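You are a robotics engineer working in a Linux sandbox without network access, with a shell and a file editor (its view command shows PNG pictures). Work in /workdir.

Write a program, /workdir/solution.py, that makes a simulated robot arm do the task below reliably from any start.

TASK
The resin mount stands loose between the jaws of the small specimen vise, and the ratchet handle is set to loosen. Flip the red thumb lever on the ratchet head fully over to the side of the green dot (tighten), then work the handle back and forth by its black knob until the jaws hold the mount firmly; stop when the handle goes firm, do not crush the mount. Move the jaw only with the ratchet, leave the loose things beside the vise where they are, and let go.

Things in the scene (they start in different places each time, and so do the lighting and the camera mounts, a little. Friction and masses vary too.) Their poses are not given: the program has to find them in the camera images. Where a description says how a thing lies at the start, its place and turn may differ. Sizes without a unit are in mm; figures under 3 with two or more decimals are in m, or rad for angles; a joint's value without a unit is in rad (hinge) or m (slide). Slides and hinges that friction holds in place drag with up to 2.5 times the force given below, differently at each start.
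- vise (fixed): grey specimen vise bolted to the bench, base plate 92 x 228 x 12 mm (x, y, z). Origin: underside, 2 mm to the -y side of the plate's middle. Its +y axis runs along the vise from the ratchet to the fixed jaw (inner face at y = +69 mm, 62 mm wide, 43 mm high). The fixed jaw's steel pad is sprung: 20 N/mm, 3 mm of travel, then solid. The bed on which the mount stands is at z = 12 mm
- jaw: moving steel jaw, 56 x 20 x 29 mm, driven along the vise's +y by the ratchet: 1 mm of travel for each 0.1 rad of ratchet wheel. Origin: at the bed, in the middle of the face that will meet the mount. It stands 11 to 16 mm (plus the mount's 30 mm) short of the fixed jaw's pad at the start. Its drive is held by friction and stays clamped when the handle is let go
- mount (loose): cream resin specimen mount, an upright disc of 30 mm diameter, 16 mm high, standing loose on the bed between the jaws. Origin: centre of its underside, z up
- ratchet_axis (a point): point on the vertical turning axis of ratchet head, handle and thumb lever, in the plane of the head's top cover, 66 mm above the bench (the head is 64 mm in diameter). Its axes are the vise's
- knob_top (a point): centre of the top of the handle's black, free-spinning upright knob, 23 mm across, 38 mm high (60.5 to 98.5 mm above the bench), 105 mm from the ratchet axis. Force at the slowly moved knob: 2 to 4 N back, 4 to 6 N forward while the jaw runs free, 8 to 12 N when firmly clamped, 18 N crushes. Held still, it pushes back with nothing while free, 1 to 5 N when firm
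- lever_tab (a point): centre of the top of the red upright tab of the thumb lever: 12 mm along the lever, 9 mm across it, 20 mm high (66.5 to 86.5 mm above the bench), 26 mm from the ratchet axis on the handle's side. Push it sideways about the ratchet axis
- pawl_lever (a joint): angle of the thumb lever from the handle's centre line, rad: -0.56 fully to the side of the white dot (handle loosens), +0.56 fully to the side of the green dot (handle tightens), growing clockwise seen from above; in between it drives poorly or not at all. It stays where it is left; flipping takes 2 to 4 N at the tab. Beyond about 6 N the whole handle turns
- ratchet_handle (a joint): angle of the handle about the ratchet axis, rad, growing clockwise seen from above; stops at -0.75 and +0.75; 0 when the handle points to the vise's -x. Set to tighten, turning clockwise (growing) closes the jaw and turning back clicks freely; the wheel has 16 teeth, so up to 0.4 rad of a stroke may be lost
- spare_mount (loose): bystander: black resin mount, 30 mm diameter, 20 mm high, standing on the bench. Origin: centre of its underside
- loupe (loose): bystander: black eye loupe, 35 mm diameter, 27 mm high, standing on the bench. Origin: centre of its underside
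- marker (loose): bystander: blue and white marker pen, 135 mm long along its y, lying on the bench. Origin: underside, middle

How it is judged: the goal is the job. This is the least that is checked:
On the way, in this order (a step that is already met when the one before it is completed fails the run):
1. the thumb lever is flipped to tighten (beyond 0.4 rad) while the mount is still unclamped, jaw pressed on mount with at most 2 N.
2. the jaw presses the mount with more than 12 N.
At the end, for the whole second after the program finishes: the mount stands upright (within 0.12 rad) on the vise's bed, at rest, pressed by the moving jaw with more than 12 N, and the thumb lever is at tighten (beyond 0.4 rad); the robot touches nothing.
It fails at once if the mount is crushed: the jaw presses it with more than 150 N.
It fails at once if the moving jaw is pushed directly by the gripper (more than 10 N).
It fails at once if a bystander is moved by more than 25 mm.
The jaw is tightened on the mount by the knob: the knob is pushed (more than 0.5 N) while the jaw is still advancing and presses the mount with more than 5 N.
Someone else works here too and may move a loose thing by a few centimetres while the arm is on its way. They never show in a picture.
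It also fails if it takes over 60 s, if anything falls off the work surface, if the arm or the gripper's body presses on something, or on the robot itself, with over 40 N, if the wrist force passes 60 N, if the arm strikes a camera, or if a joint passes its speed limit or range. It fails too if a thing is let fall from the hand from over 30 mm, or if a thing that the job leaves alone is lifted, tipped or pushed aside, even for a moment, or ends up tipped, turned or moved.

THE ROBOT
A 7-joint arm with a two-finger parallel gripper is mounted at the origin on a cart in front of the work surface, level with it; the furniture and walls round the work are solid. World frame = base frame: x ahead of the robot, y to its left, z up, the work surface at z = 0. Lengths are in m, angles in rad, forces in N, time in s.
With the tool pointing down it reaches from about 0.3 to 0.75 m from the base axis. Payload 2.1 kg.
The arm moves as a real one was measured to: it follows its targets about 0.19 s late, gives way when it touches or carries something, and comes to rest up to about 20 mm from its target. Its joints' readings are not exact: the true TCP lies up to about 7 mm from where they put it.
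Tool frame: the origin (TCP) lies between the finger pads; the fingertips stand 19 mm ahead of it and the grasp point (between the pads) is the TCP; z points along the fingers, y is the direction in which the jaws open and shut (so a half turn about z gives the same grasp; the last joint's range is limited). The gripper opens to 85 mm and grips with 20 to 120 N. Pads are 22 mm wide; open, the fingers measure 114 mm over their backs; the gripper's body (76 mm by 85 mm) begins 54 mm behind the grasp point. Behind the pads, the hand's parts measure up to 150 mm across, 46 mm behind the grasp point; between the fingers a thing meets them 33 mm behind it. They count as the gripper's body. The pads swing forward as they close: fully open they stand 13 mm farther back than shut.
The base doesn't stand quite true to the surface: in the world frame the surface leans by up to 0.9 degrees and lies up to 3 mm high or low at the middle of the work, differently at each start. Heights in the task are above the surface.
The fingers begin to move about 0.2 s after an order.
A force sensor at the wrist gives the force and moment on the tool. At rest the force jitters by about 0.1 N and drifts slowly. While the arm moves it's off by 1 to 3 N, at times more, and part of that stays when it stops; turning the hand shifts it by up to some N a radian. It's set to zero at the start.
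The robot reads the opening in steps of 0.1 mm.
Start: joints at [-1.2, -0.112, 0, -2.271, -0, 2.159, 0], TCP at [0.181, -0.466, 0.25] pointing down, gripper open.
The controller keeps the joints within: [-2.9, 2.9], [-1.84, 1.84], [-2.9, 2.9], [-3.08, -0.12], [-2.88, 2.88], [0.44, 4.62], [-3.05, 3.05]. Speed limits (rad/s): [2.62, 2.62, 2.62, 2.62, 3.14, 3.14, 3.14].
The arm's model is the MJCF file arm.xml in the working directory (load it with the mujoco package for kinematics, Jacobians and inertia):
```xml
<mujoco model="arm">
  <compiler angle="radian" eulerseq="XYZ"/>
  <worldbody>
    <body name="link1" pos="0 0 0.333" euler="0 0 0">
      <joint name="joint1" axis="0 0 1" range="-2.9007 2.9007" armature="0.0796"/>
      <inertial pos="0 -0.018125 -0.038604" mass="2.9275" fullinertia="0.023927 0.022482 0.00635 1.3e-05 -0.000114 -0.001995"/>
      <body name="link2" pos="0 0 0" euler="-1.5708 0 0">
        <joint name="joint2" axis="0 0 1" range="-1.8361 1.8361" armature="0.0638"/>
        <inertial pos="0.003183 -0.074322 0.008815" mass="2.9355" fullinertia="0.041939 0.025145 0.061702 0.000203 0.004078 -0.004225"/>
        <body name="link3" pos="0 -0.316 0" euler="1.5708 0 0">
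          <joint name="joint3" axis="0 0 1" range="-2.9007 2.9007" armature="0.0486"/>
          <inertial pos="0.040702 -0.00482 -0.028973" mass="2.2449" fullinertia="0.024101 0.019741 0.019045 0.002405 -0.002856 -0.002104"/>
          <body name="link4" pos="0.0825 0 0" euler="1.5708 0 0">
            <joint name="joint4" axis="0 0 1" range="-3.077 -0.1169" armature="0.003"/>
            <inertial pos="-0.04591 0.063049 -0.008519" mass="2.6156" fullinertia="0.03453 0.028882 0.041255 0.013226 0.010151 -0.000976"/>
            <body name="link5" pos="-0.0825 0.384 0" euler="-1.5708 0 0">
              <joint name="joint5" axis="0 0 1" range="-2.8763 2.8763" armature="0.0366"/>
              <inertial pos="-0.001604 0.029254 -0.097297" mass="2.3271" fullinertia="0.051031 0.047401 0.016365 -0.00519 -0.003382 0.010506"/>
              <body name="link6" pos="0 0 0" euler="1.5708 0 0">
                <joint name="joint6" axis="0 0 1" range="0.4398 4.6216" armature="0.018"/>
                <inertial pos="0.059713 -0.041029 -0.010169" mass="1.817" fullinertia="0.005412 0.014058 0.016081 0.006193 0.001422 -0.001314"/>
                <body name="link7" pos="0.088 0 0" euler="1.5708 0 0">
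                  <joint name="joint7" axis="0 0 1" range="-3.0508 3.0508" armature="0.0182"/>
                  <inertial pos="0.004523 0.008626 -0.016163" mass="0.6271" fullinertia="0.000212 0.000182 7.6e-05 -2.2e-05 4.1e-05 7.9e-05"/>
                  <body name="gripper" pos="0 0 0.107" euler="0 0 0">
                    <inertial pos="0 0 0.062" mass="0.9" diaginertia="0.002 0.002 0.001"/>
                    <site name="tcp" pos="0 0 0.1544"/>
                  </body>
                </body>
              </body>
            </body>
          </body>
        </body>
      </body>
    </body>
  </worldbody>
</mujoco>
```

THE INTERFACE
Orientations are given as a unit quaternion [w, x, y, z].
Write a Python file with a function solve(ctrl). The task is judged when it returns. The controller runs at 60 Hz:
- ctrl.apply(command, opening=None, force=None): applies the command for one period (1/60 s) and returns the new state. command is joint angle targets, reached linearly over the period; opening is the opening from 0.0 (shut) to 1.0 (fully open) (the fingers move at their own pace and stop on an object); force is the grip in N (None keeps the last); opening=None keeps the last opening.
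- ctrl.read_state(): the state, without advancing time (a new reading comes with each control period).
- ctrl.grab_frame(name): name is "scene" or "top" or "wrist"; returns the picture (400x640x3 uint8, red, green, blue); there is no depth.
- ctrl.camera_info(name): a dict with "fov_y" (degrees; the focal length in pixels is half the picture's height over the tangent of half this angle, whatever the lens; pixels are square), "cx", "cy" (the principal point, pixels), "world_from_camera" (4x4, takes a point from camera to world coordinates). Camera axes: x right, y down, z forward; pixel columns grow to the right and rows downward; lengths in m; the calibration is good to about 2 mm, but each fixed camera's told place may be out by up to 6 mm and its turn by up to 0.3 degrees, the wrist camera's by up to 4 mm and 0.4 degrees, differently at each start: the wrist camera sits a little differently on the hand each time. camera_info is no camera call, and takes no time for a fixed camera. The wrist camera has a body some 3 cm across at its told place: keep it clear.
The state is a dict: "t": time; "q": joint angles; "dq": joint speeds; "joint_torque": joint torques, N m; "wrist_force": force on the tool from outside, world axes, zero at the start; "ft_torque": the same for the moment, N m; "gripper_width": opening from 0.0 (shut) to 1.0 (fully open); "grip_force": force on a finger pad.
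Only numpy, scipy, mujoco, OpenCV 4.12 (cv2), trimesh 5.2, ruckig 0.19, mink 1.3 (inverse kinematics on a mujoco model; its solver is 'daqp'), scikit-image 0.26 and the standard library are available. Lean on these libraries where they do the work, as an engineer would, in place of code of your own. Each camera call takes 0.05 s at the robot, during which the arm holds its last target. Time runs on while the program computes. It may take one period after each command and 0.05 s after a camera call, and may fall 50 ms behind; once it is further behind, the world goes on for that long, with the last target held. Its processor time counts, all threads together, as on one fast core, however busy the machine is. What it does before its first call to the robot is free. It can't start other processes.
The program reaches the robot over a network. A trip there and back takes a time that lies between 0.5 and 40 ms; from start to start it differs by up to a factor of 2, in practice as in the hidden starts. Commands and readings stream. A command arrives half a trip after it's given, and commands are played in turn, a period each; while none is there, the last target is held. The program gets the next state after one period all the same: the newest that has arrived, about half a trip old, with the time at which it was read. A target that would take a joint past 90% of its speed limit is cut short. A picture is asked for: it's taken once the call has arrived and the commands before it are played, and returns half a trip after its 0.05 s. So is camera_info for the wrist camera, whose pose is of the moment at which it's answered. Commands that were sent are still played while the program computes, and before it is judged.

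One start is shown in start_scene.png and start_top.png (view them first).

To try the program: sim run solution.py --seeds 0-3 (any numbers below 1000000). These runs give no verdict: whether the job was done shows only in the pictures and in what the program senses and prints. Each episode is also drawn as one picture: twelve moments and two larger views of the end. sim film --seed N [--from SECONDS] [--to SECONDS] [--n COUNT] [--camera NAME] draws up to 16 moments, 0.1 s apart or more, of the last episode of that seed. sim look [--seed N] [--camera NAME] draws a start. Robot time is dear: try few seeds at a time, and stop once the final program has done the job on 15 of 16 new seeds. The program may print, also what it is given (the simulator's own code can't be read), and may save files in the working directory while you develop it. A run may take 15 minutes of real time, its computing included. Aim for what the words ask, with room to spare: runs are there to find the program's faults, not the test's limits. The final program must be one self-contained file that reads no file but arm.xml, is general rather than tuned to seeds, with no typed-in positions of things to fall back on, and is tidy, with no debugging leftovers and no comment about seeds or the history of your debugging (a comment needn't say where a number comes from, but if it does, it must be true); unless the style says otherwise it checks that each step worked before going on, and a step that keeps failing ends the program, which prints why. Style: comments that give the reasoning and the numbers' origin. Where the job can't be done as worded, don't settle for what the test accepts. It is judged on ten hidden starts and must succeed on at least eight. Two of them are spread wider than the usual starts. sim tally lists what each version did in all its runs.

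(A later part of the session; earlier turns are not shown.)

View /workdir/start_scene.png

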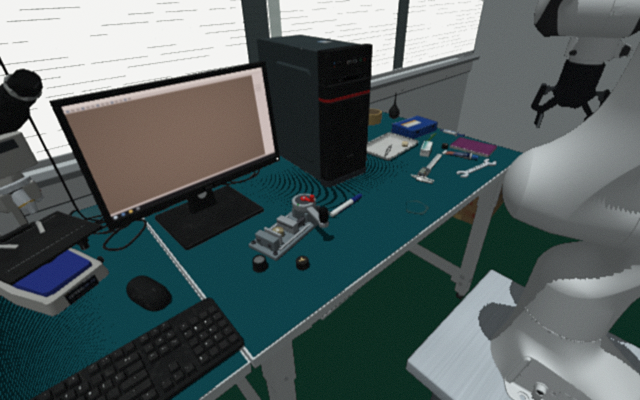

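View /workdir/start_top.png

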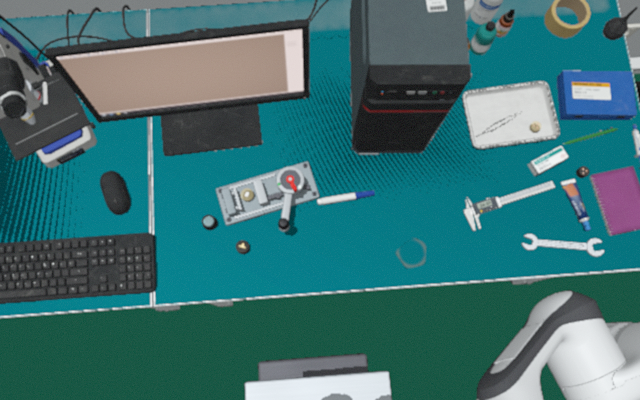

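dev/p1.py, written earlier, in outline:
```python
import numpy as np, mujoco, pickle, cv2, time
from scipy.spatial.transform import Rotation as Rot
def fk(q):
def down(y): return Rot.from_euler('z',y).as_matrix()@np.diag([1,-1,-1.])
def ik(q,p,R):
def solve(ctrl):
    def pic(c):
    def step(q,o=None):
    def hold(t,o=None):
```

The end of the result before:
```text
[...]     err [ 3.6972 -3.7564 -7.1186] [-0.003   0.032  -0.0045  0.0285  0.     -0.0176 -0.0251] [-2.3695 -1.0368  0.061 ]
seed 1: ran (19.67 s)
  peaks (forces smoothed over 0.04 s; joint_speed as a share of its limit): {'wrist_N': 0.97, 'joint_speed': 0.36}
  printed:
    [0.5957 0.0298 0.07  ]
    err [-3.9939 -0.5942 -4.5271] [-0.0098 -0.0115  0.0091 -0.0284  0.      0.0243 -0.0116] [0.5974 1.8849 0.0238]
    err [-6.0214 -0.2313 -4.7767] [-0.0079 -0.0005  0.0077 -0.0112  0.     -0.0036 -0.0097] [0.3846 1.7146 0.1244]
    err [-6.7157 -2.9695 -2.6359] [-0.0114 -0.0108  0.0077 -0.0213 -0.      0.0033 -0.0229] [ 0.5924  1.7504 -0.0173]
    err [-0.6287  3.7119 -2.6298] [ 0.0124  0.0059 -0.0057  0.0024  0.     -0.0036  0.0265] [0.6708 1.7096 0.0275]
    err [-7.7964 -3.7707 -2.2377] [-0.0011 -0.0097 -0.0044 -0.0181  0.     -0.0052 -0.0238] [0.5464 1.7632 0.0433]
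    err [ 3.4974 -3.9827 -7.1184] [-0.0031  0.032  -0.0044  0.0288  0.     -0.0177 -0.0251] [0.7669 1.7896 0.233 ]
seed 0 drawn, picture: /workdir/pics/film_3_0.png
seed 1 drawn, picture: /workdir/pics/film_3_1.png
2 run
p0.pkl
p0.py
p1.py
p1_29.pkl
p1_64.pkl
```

```bash
cd /workdir; python -c "
import cv2,numpy as np,pickle
log,p=pickle.load(open('dev/p1_64.pkl','rb'))
log,p2=pickle.load(open('dev/p1_29.pkl','rb'))
I=[x[1][...,::-1] for x in p[2:]]+[x[1][...,::-1] for x in (p2[3],p2[6],p2[7])]
cv2.imwrite('/tmp/m.png',np.vstack([np.hstack(I[i:i+3]) for i in range(0,12,3)]))
cv2.imwrite('/tmp/m2.png',cv2.resize(I[1],None,fx=2.5,fy=2.5,interpolation=cv2.INTER_CUBIC))
"; python -c "import matplotlib; print(matplotlib.__version__)"
```

View /tmp/m.png

View /tmp/m2.png

```text
Traceback (most recent call last):
  File "<string>", line 1, in <module>
    import matplotlib; print(matplotlib.__version__)
    ^^^^^^^^^^^^^^^^^
ModuleNotFoundError: No module named 'matplotlib'
```

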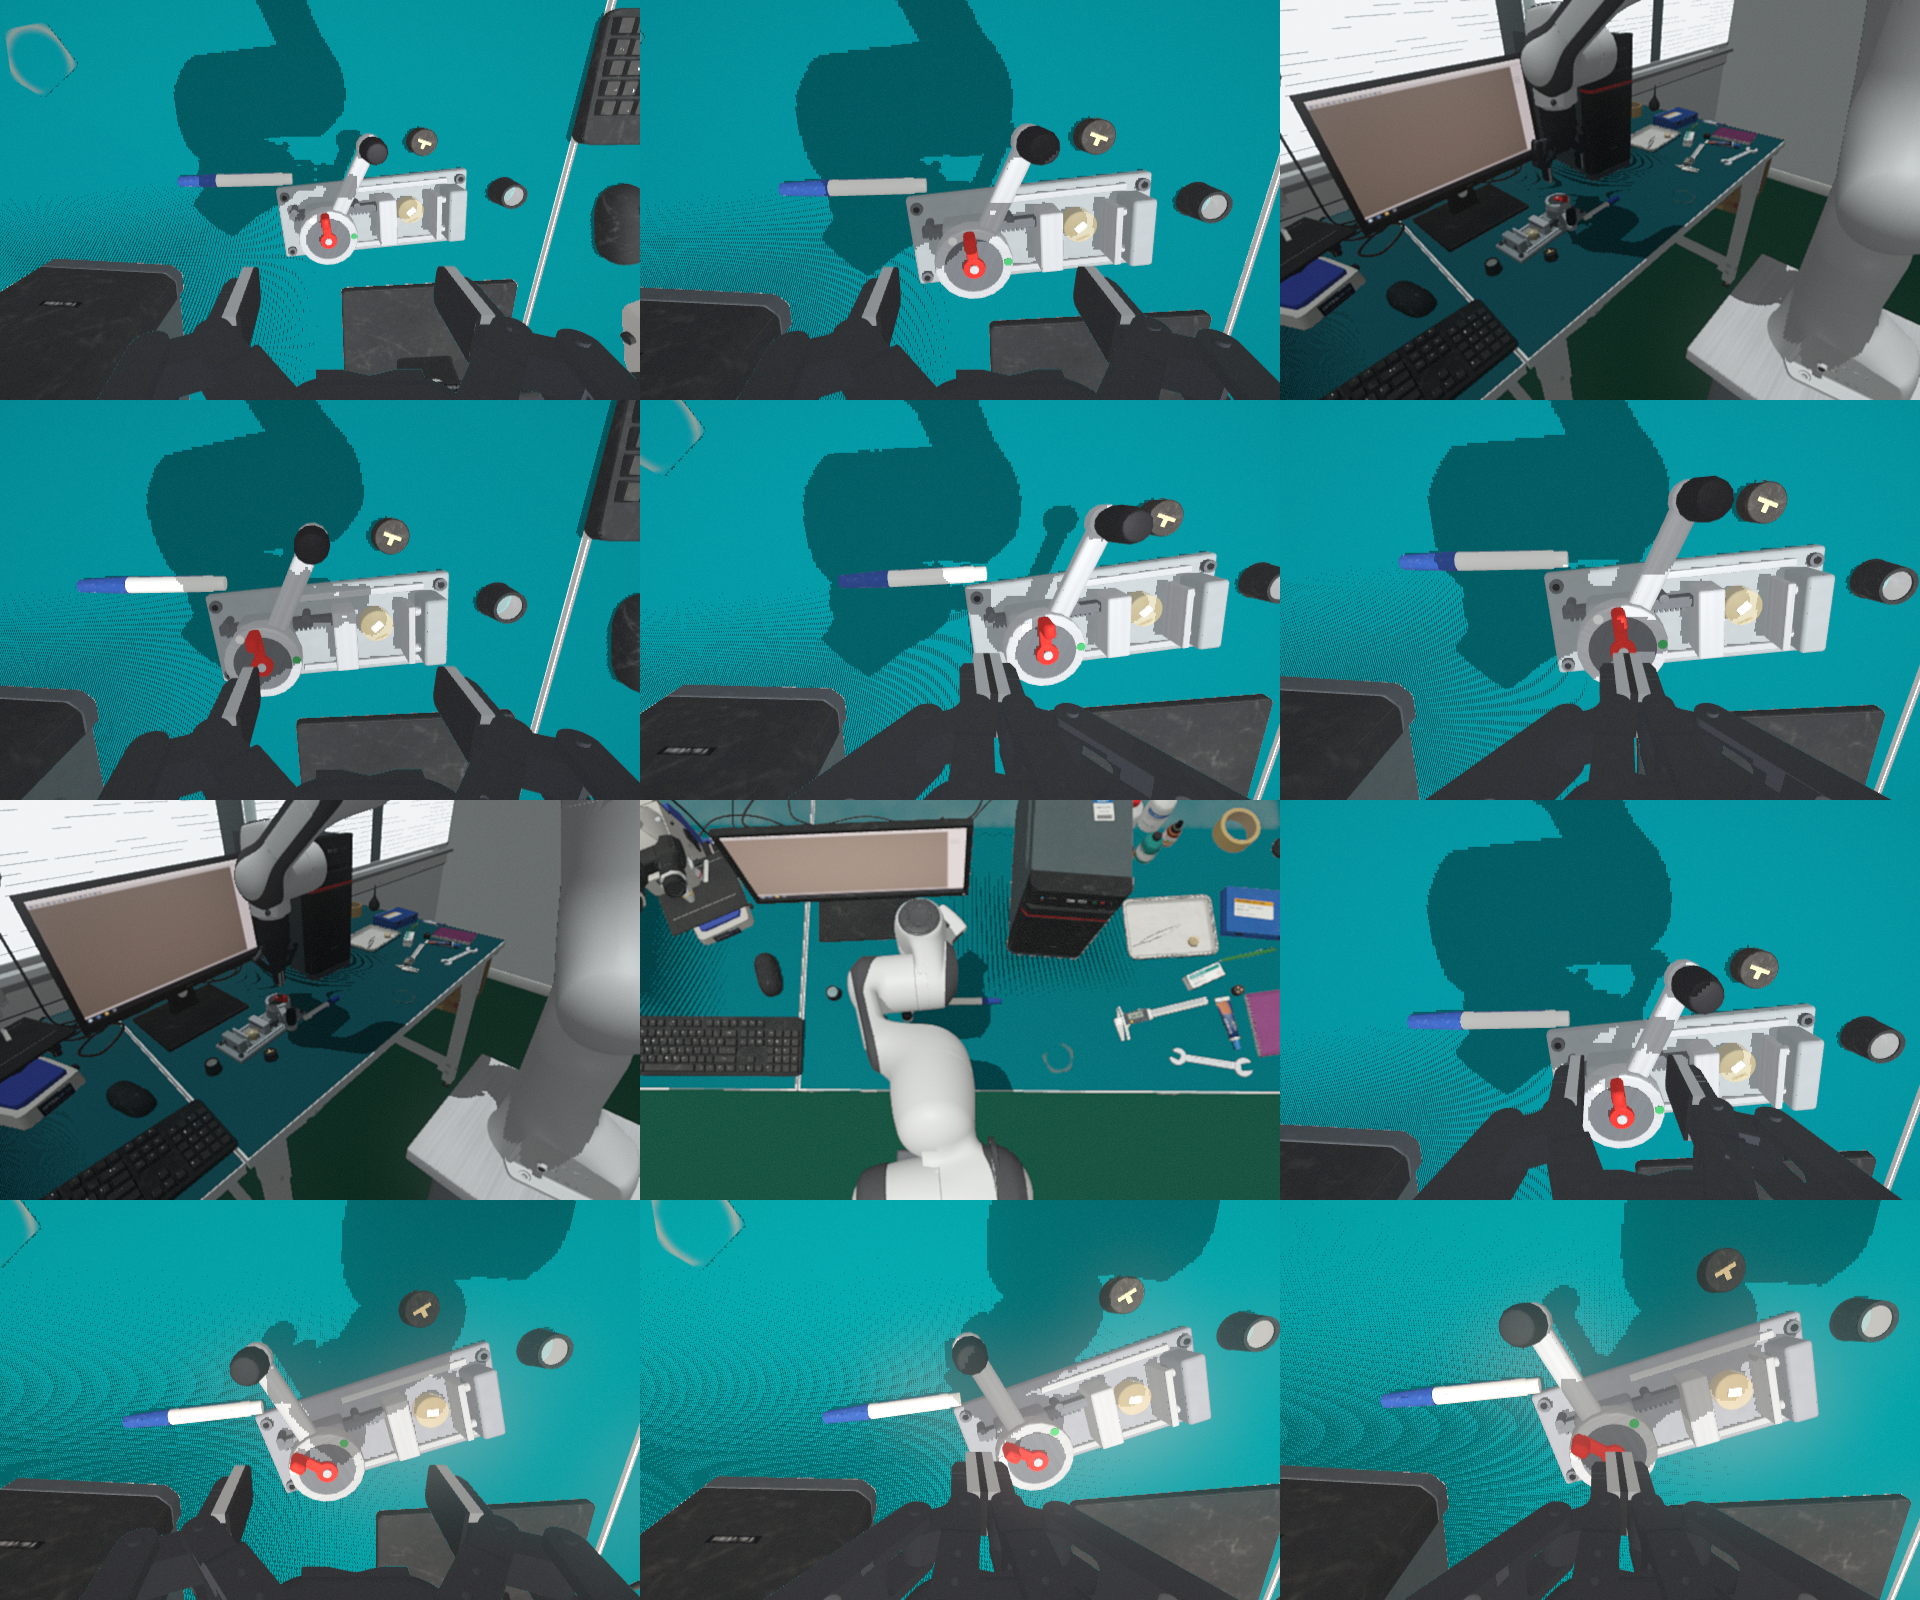

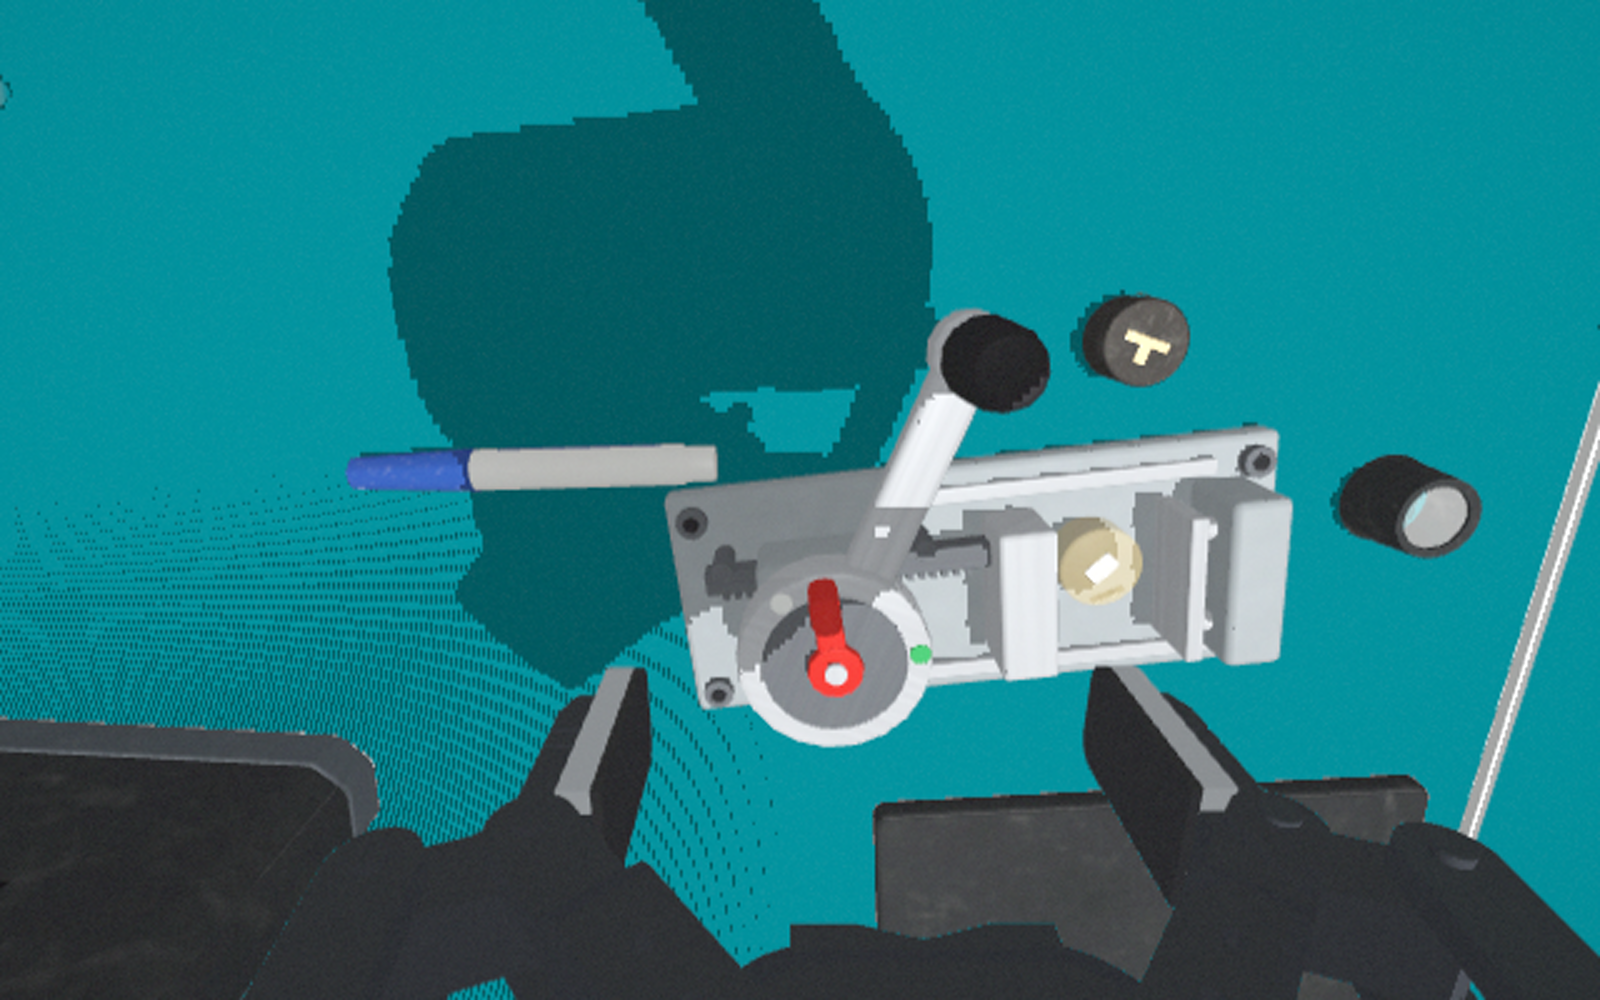

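```bash
cd /workdir; cat > dev/plot.py <<'E'
import cv2,numpy as np
COL=[(0,0,220),(0,150,0),(220,0,0),(0,140,220),(180,0,180),(150,150,0),(0,0,0),(120,120,120)]
def panel(x,Y,title,w=1600,h=260):
    Y=np.asarray(Y,float).reshape(len(x),-1); x=np.asarray(x); im=np.full((h,w,3),255,np.uint8)
    lo,hi=np.nanmin(Y),np.nanmax(Y); hi+=1e-9
    X=lambda v:(60+(v-x.min())/(x.max()-x.min())*(w-70)); Z=lambda v:(h-20-(v-lo)/(hi-lo)*(h-40))
    def ticks(a,b,n):
        s=10**np.floor(np.log10((b-a)/n)); s*=[k for k in(1,2,5,10) if (b-a)/(s*k)<=n][0]; return np.arange(np.ceil(a/s)*s,b,s)
    for v in ticks(lo,hi,10): cv2.line(im,(60,int(Z(v))),(w,int(Z(v))),(225,)*3); cv2.putText(im,'%.3g'%round(v,6),(2,int(Z(v))+4),0,.4,(0,0,0))
    for v in ticks(x.min(),x.max(),30): cv2.line(im,(int(X(v)),0),(int(X(v)),h-15),(225,)*3); cv2.putText(im,'%.3g'%round(v,6),(int(X(v))-8,h-3),0,.4,(0,0,0))
    for k in range(Y.shape[1]):
        ok=np.isfinite(Y[:,k]); cv2.polylines(im,[np.c_[X(x[ok]),Z(Y[ok,k])].astype(np.int32)],False,COL[k%8],1,cv2.LINE_AA)
    cv2.putText(im,title,(70,14),0,.5,(0,0,0)); return im
E
cat > dev/a1.py <<'E'
import sys; sys.path.insert(0,'dev')
from plot import *; from p1 import *
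np.set_printoptions(precision=4,suppress=True,linewidth=150)
log,p=pickle.load(open('dev/p1_64.pkl','rb'))
t=np.array([s['t'] for _,s in log]); qc=np.array([q for q,_ in log]); q=np.array([s['q'] for _,s in log]); dq=np.array([s['dq'] for _,s in log]); F=np.array([s['wrist_force'] for _,s in log]);M=np.array([s['ft_torque'] for _,s in log])
P=np.array([fk(x)[0] for x in q]);Pc=np.array([fk(x)[0] for x in qc])
k=t>3
cv2.imwrite('/tmp/m.png',np.vstack([panel(t[k],(qc-q)[k],'qc-q'),panel(t[k],dq[k],'dq'),panel(t[k],(Pc-P)[k]*1e3,'pc-p'),panel(t,F,'F'),panel(t,M,'M')]))
for fn in ['dev/p1_64.pkl','dev/p1_29.pkl']:
  log,p=pickle.load(open(fn,'rb'))
  rays=[]
  for c,im,i,s in p:
    if c!='wrist': continue
    pp,R=fk(s['q']);T=np.eye(4);T[:3,:3]=R;T[:3,3]=pp; W=np.array(i['world_from_camera'])
    r,g,b=[im[...,k].astype(int) for k in range(3)]
    mk=((g>r+25)&(g>b+25)).astype(np.uint8); n,l,st,cc=cv2.connectedComponentsWithStats(mk); k=1+np.argmax(st[1:,4]); u,v=cc[k]
    f=200/np.tan(np.radians(i['fov_y']/2)); ray=W[:3,:3]@[(u-i['cx'])/f,(v-i['cy'])/f,1]
    print((np.linalg.inv(T)@W)[:3,3],i['fov_y'],cc[k],st[k,4],W[:3,3]+ray*(.066-W[2,3])/ray[2]); rays.append((W[:3,3],ray/np.linalg.norm(ray)))
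  A=sum(np.eye(3)-np.outer(d_,d_) for o,d_ in rays);B=sum((np.eye(3)-np.outer(d_,d_))@o for o,d_ in rays);X=np.linalg.solve(A,B);print(X,[round(1e3*np.linalg.norm(np.cross(X-o,d_)),2) for o,d_ in rays])
E
python dev/a1.py
```

View /tmp/m.png

```text
[-0.083   0.0135 -0.1232] 66.50611525979181 [353.5862 235.7241] 29 [0.5956 0.0911 0.066 ]
[-0.083   0.0135 -0.1232] 66.50611525979181 [367.8214 261.3036] 56 [0.596 0.093 0.066]
[-0.083   0.0135 -0.1232] 66.50611525979181 [296.2979 259.4468] 47 [0.5975 0.0914 0.066 ]
[-0.083   0.0135 -0.1232] 66.50611525979181 [440.7455 246.2909] 55 [0.5939 0.094  0.066 ]
[-0.083   0.0135 -0.1232] 66.50611525979181 [382.2973 243.9054] 74 [0.5952 0.0932 0.066 ]
[-0.083   0.0135 -0.1232] 66.50611525979181 [379.2656 309.4062] 64 [0.5971 0.0947 0.066 ]
[0.592  0.0916 0.0729] [np.float64(1.48), np.float64(0.17), np.float64(1.44), np.float64(1.49), np.float64(0.12), np.float64(1.34)]
[-0.083   0.0135 -0.1232] 66.50611525979181 [335.9118 221.7941] 34 [0.5869 0.0372 0.066 ]
[-0.083   0.0135 -0.1232] 66.50611525979181 [343.4909 243.0727] 55 [0.5868 0.0383 0.066 ]
[-0.083   0.0135 -0.1232] 66.50611525979181 [272.1864 242.5932] 59 [0.5885 0.0379 0.066 ]
[-0.083   0.0135 -0.1232] 66.50611525979181 [414.2881 231.4576] 59 [0.5851 0.0383 0.066 ]
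[-0.083   0.0135 -0.1232] 66.50611525979181 [353.7671 223.1096] 73 [0.5864 0.0383 0.066 ]
[-0.083   0.0135 -0.1232] 66.50611525979181 [353.     289.5672] 67 [0.5871 0.0396 0.066 ]
[0.5857 0.0381 0.0681] [np.float64(1.06), np.float64(0.04), np.float64(1.54), np.float64(1.49), np.float64(0.23), np.float64(1.22)]
```

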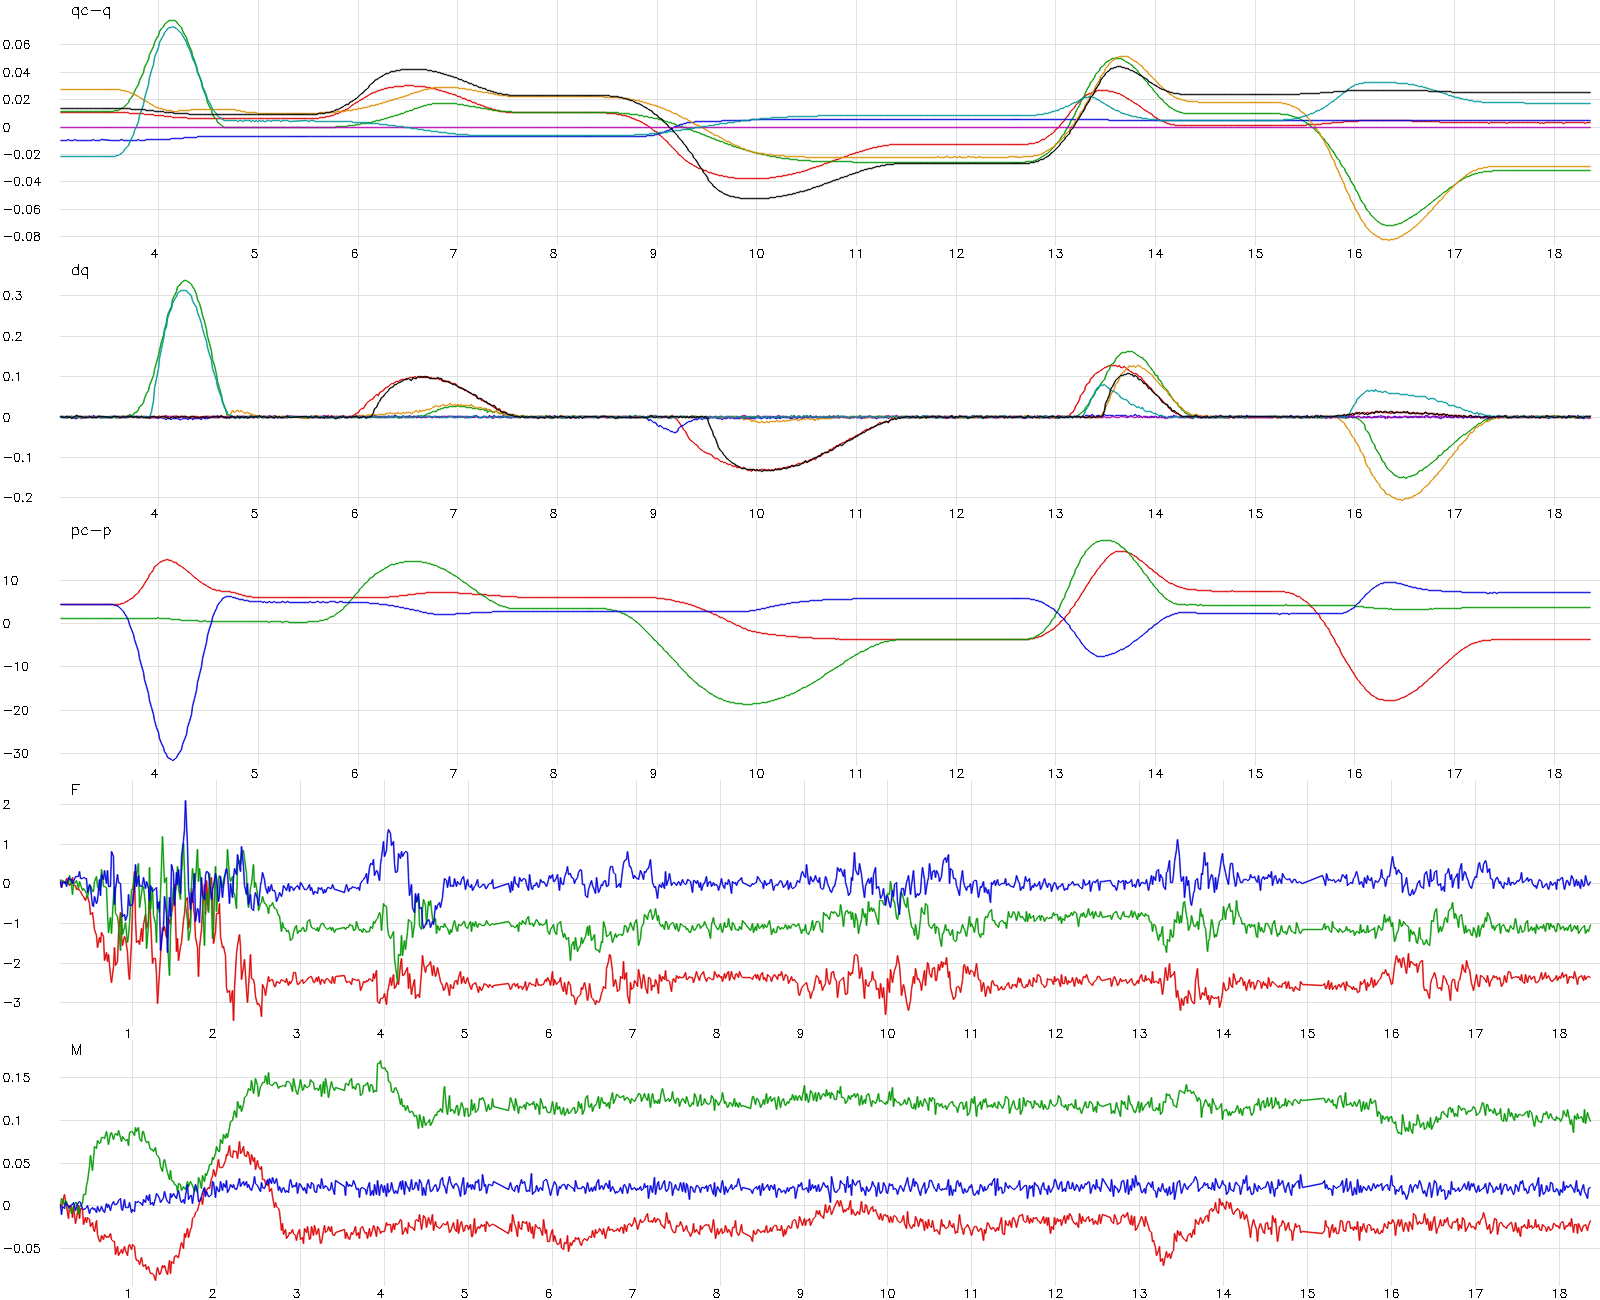

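```bash
cd /workdir; for s in $(seq 6 35); do sim look --seed $s --camera top >/dev/null; done; ls pics | tr '\n' ' '; cat > dev/a2.py <<'E'
import sys; sys.path.insert(0,'dev')
from plot import *; from p1 import *
np.set_printoptions(precision=4,suppress=True,linewidth=150)
def proj(i,P):
    W=np.array(i['world_from_camera']);f=200/np.tan(np.radians(i['fov_y']/2));c=(P-W[:3,3])@W[:3,:3];return c[...,:2]/c[...,2:]*f+[i['cx'],i['cy']]
out=[]
for fn,ks in [('dev/p1_64.pkl',(5,6)),('dev/p1_29.pkl',(5,3))]:
  log,p=pickle.load(open(fn,'rb'))
  row=[]
  for k in ks:
    c,im,i,s=p[k]; r,g,b=[im[...,k].astype(int) for k in range(3)]
    v,u=np.nonzero((r>g+60)&(r>b+60)); u,v=int(u.mean()),int(v.mean())
    row.append(cv2.resize(im[v-140:v+60,u-70:u+200,::-1],None,fx=3.5,fy=3.5,interpolation=cv2.INTER_CUBIC))
  out.append(np.hstack(row))
cv2.imwrite('/tmp/m.png',np.vstack(out))
import glob,re
fs=sorted(glob.glob('pics/look_*.png'),key=lambda f:int(re.findall(r'\d+',f)[0]))[8:]
I=[cv2.imread(f)[70:290,150:470] for f in fs]
cv2.imwrite('/tmp/m2.png',np.vstack([np.hstack(I[i:i+5]) for i in range(0,30,5)]))
E
python dev/a2.py
```

View /tmp/m.png

View /tmp/m2.png

```text
film_3_0.png film_3_1.png look_1.png look_10.png look_11.png look_12.png look_13.png look_14.png look_15.png look_16.png look_17.png look_18.png look_19.png look_2.png look_20.png look_21.png look_22.png look_23.png look_24.png look_25.png look_26.png look_27.png look_28.png look_29.png look_3.png look_30.png look_31.png look_32.png look_33.png look_34.png look_35.png look_36.png look_37.png look_38.png look_4.png look_5.png look_6.png look_7.png look_8.png look_9.png
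```

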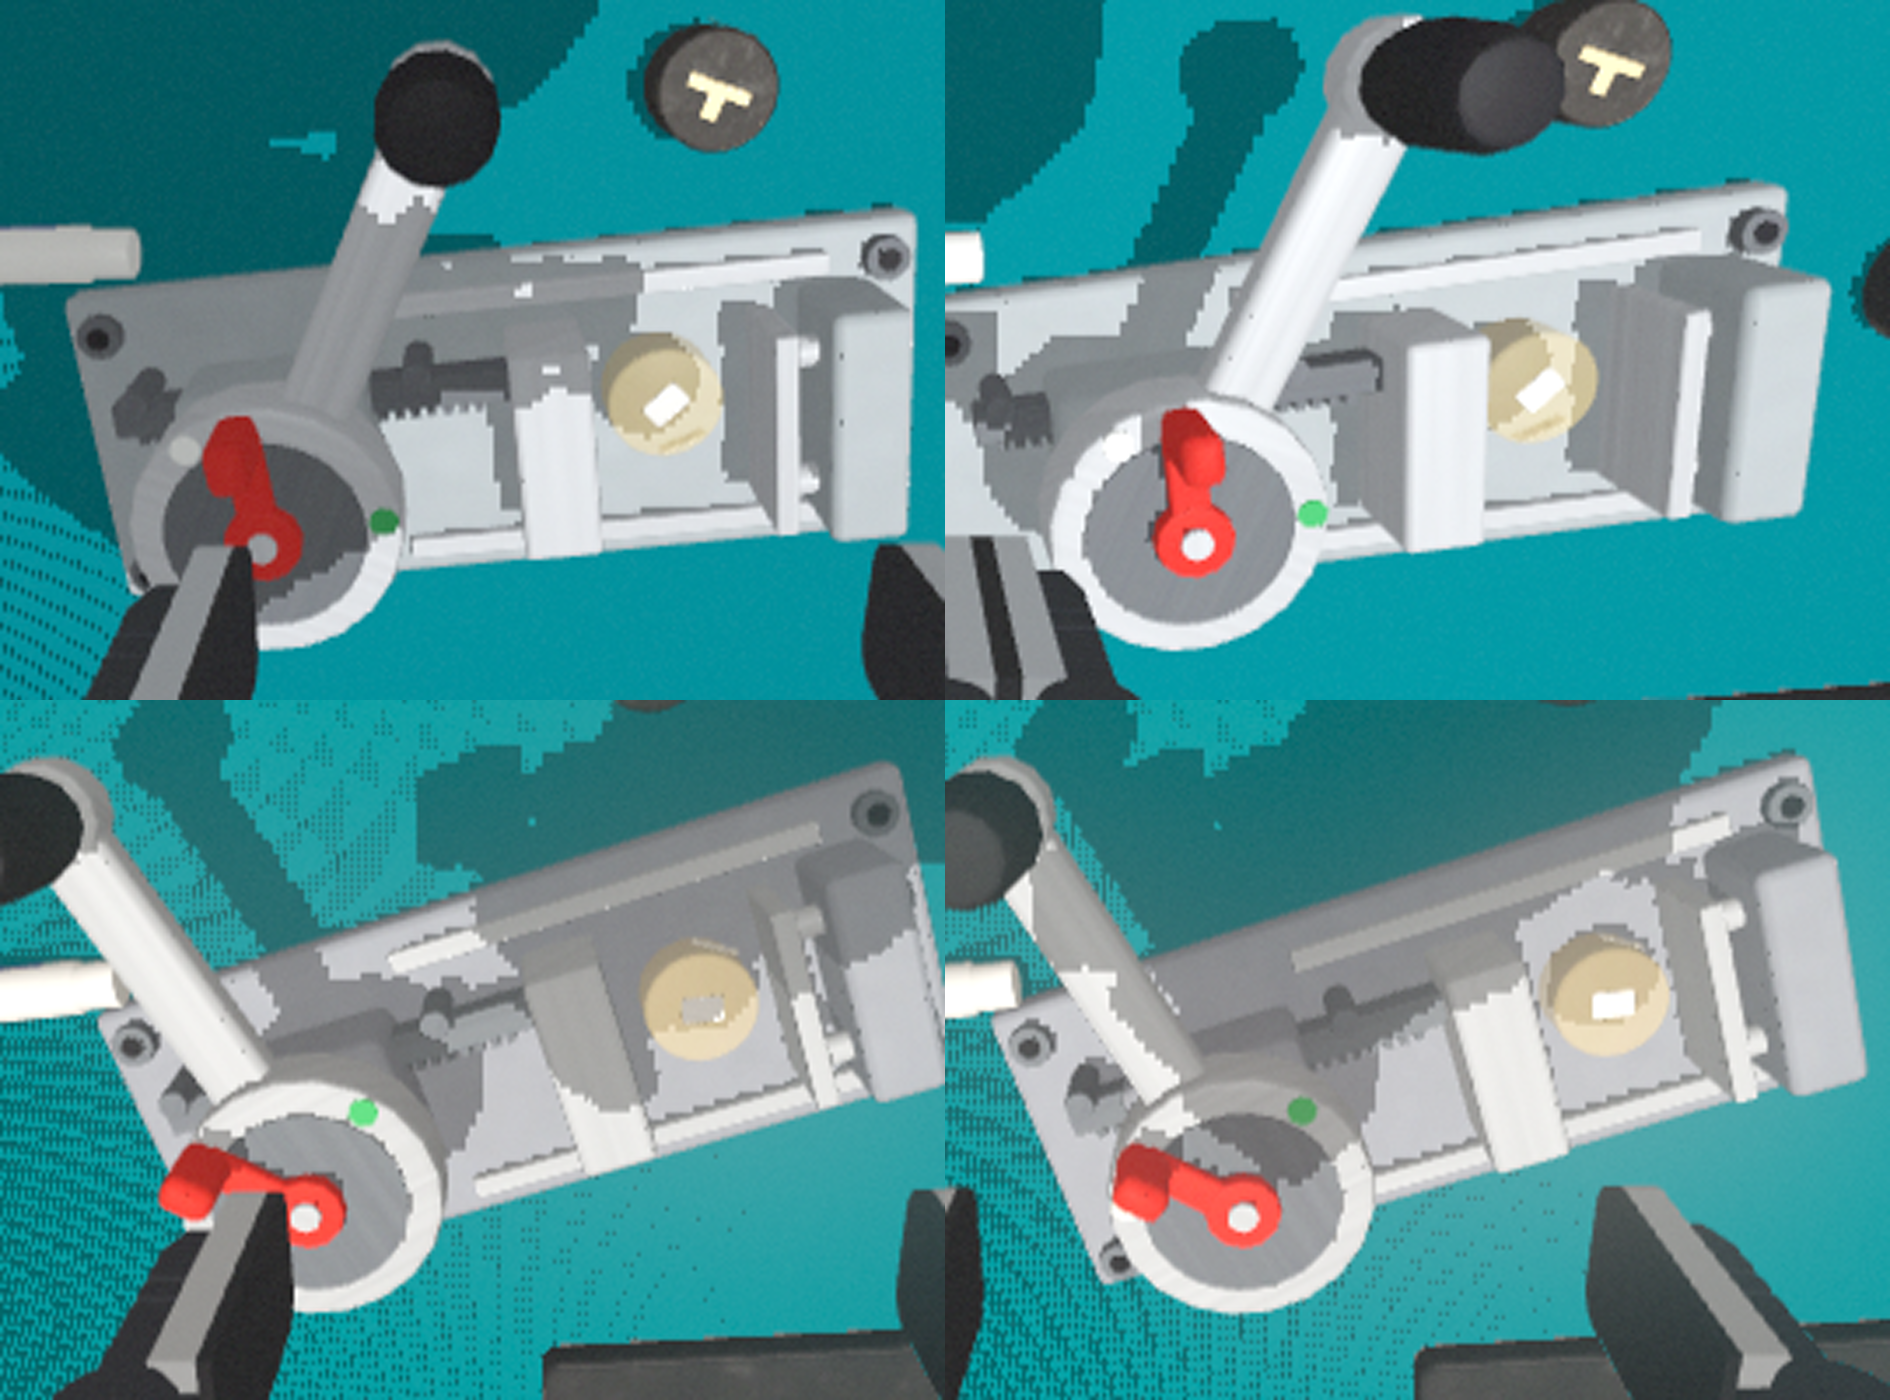

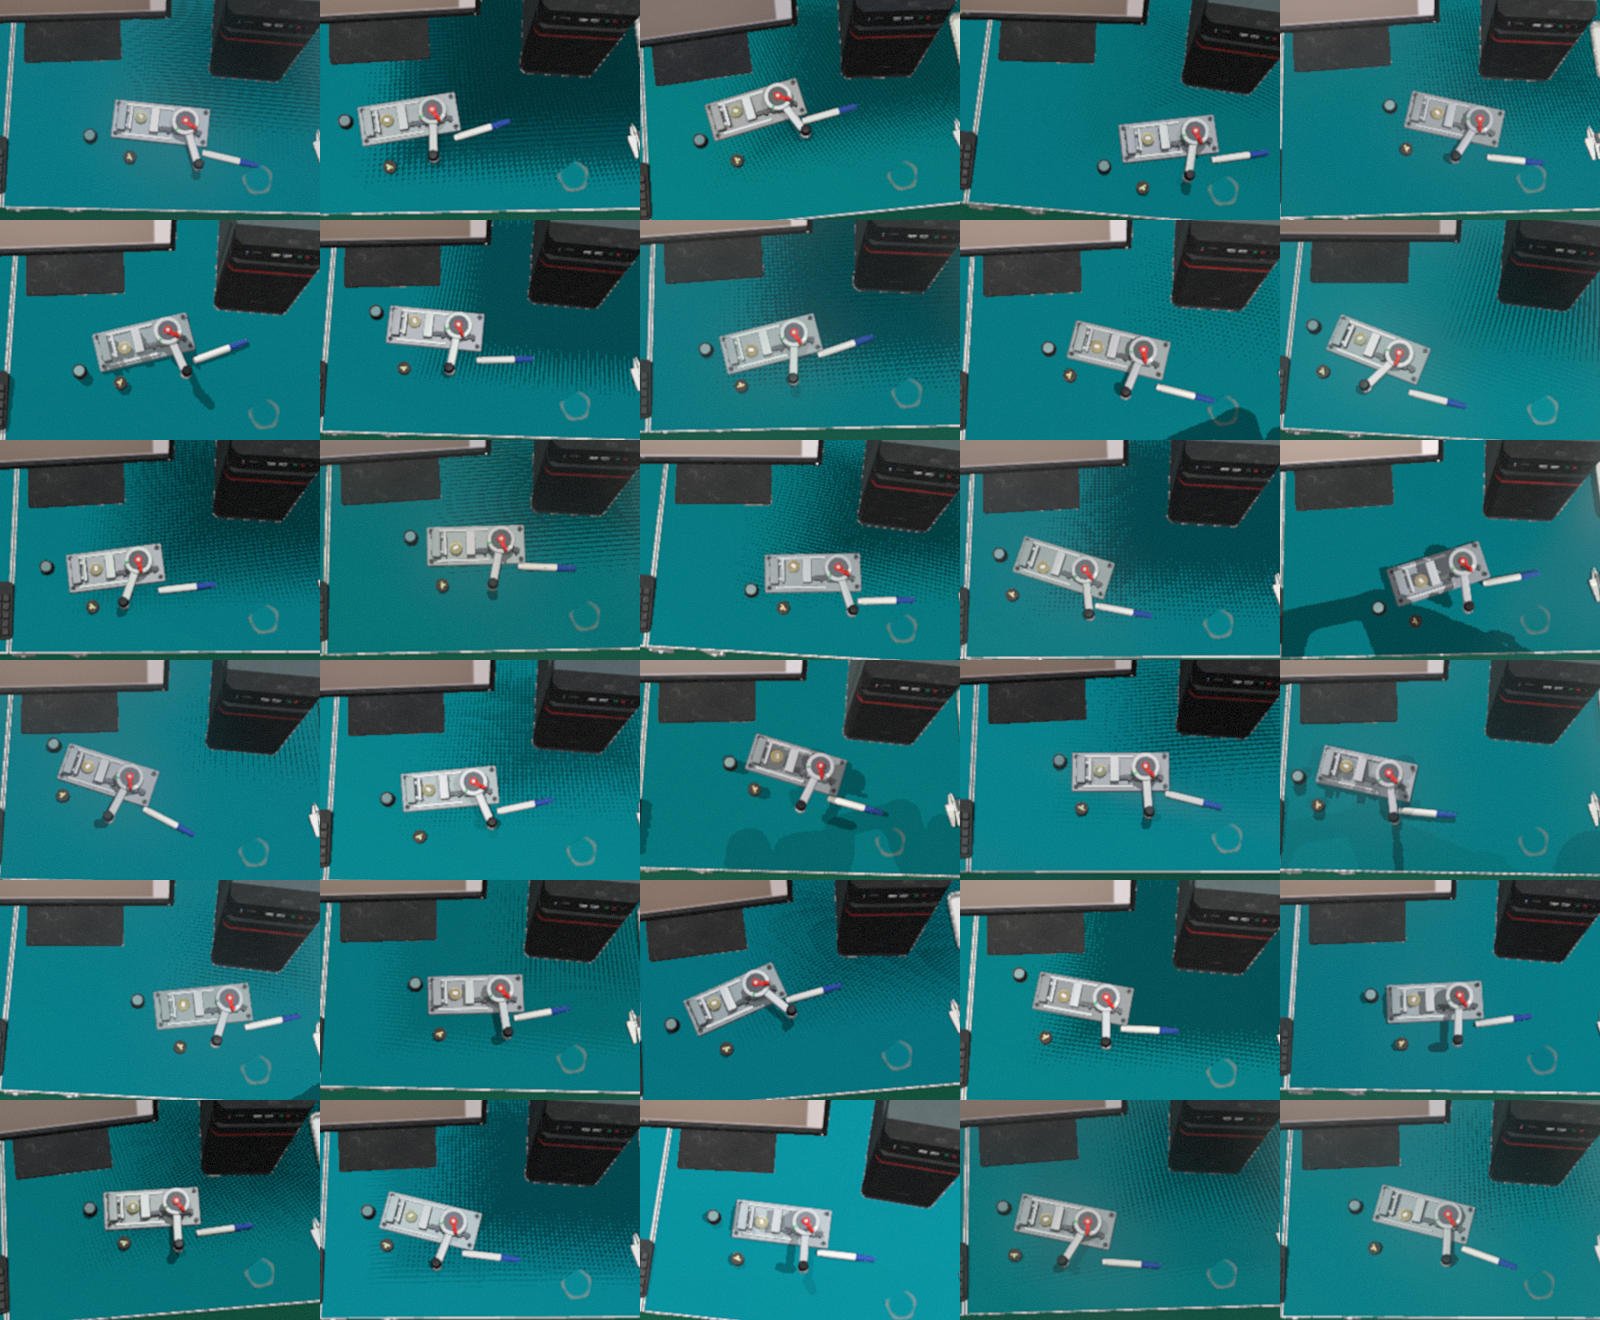

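```bash
cd /workdir; cat > dev/a3.py <<'E'
import sys; sys.path.insert(0,'dev')
from plot import *; from p1 import *
from scipy import ndimage as ni
np.set_printoptions(precision=4,suppress=True,linewidth=150)
def proj(i,P):
    W=np.array(i['world_from_camera']);f=200/np.tan(np.radians(i['fov_y']/2));c=(P-W[:3,3])@W[:3,:3];return c[...,:2]/c[...,2:]*f+[i['cx'],i['cy']]
def ray(i,u,v):
    W=np.array(i['world_from_camera']);f=200/np.tan(np.radians(i['fov_y']/2));r=W[:3,:3]@[(u-i['cx'])/f,(v-i['cy'])/f,1];return W[:3,3],r/np.linalg.norm(r)
def tri(rays):
    A=sum(np.eye(3)-np.outer(d_,d_) for o,d_ in rays);B=sum((np.eye(3)-np.outer(d_,d_))@o for o,d_ in rays);return np.linalg.solve(A,B)
out=[]
for fn in ['dev/p1_64.pkl','dev/p1_29.pkl']:
  log,p=pickle.load(open(fn,'rb')); H=[];G=[]
  for c,im,i,s in p:
    if c!='wrist': continue
    r,g,b=[im[...,k].astype(int) for k in range(3)]
    red=(r>1.6*np.maximum(g,b))&(r>70); hole=ni.binary_fill_holes(red)&~red
    l,n=ni.label(hole)
    if n==0 or hole.sum()<15: continue
    k=1+np.argmax(np.bincount(l.ravel())[1:]); v,u=ni.center_of_mass(l==k); H.append(ray(i,u,v))
    l,n=ni.label((g>r+25)&(g>b+25));k=1+np.argmax(np.bincount(l.ravel())[1:]); v,u=ni.center_of_mass(l==k); G.append(ray(i,u,v))
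  h,g=tri(H),tri(G); print(len(H),h,g,np.linalg.norm((g-h)[:2]),np.arctan2(*(g-h)[1::-1]))
  c,im,i,s=p[3]
  row=[]
  for z in (.012,.056):
    z=g[2]-.0665+z
    Y,X=np.meshgrid(h[1]+np.linspace(.2,-.1,901),h[0]+np.linspace(.08,-.13,631))
    uv=proj(i,np.dstack([X,Y,X*0+z])).astype(np.float32)
    o=cv2.remap(im[...,::-1].copy(),uv[...,0],uv[...,1],cv2.INTER_CUBIC); cv2.drawMarker(o,(600,240),(255,0,0),0,30); row.append(o)
  out.append(np.hstack(row))
cv2.imwrite('/tmp/m.png',np.vstack(out))
E
python dev/a3.py
```

View /tmp/m.png

```text
4 [0.5951 0.0641 0.08  ] [0.591  0.0912 0.074 ] 0.02739702859569658 1.7181331681461065
5 [0.6101 0.0249 0.0738] [0.5858 0.0381 0.0681] 0.027589748260780315 2.643203505609284
```

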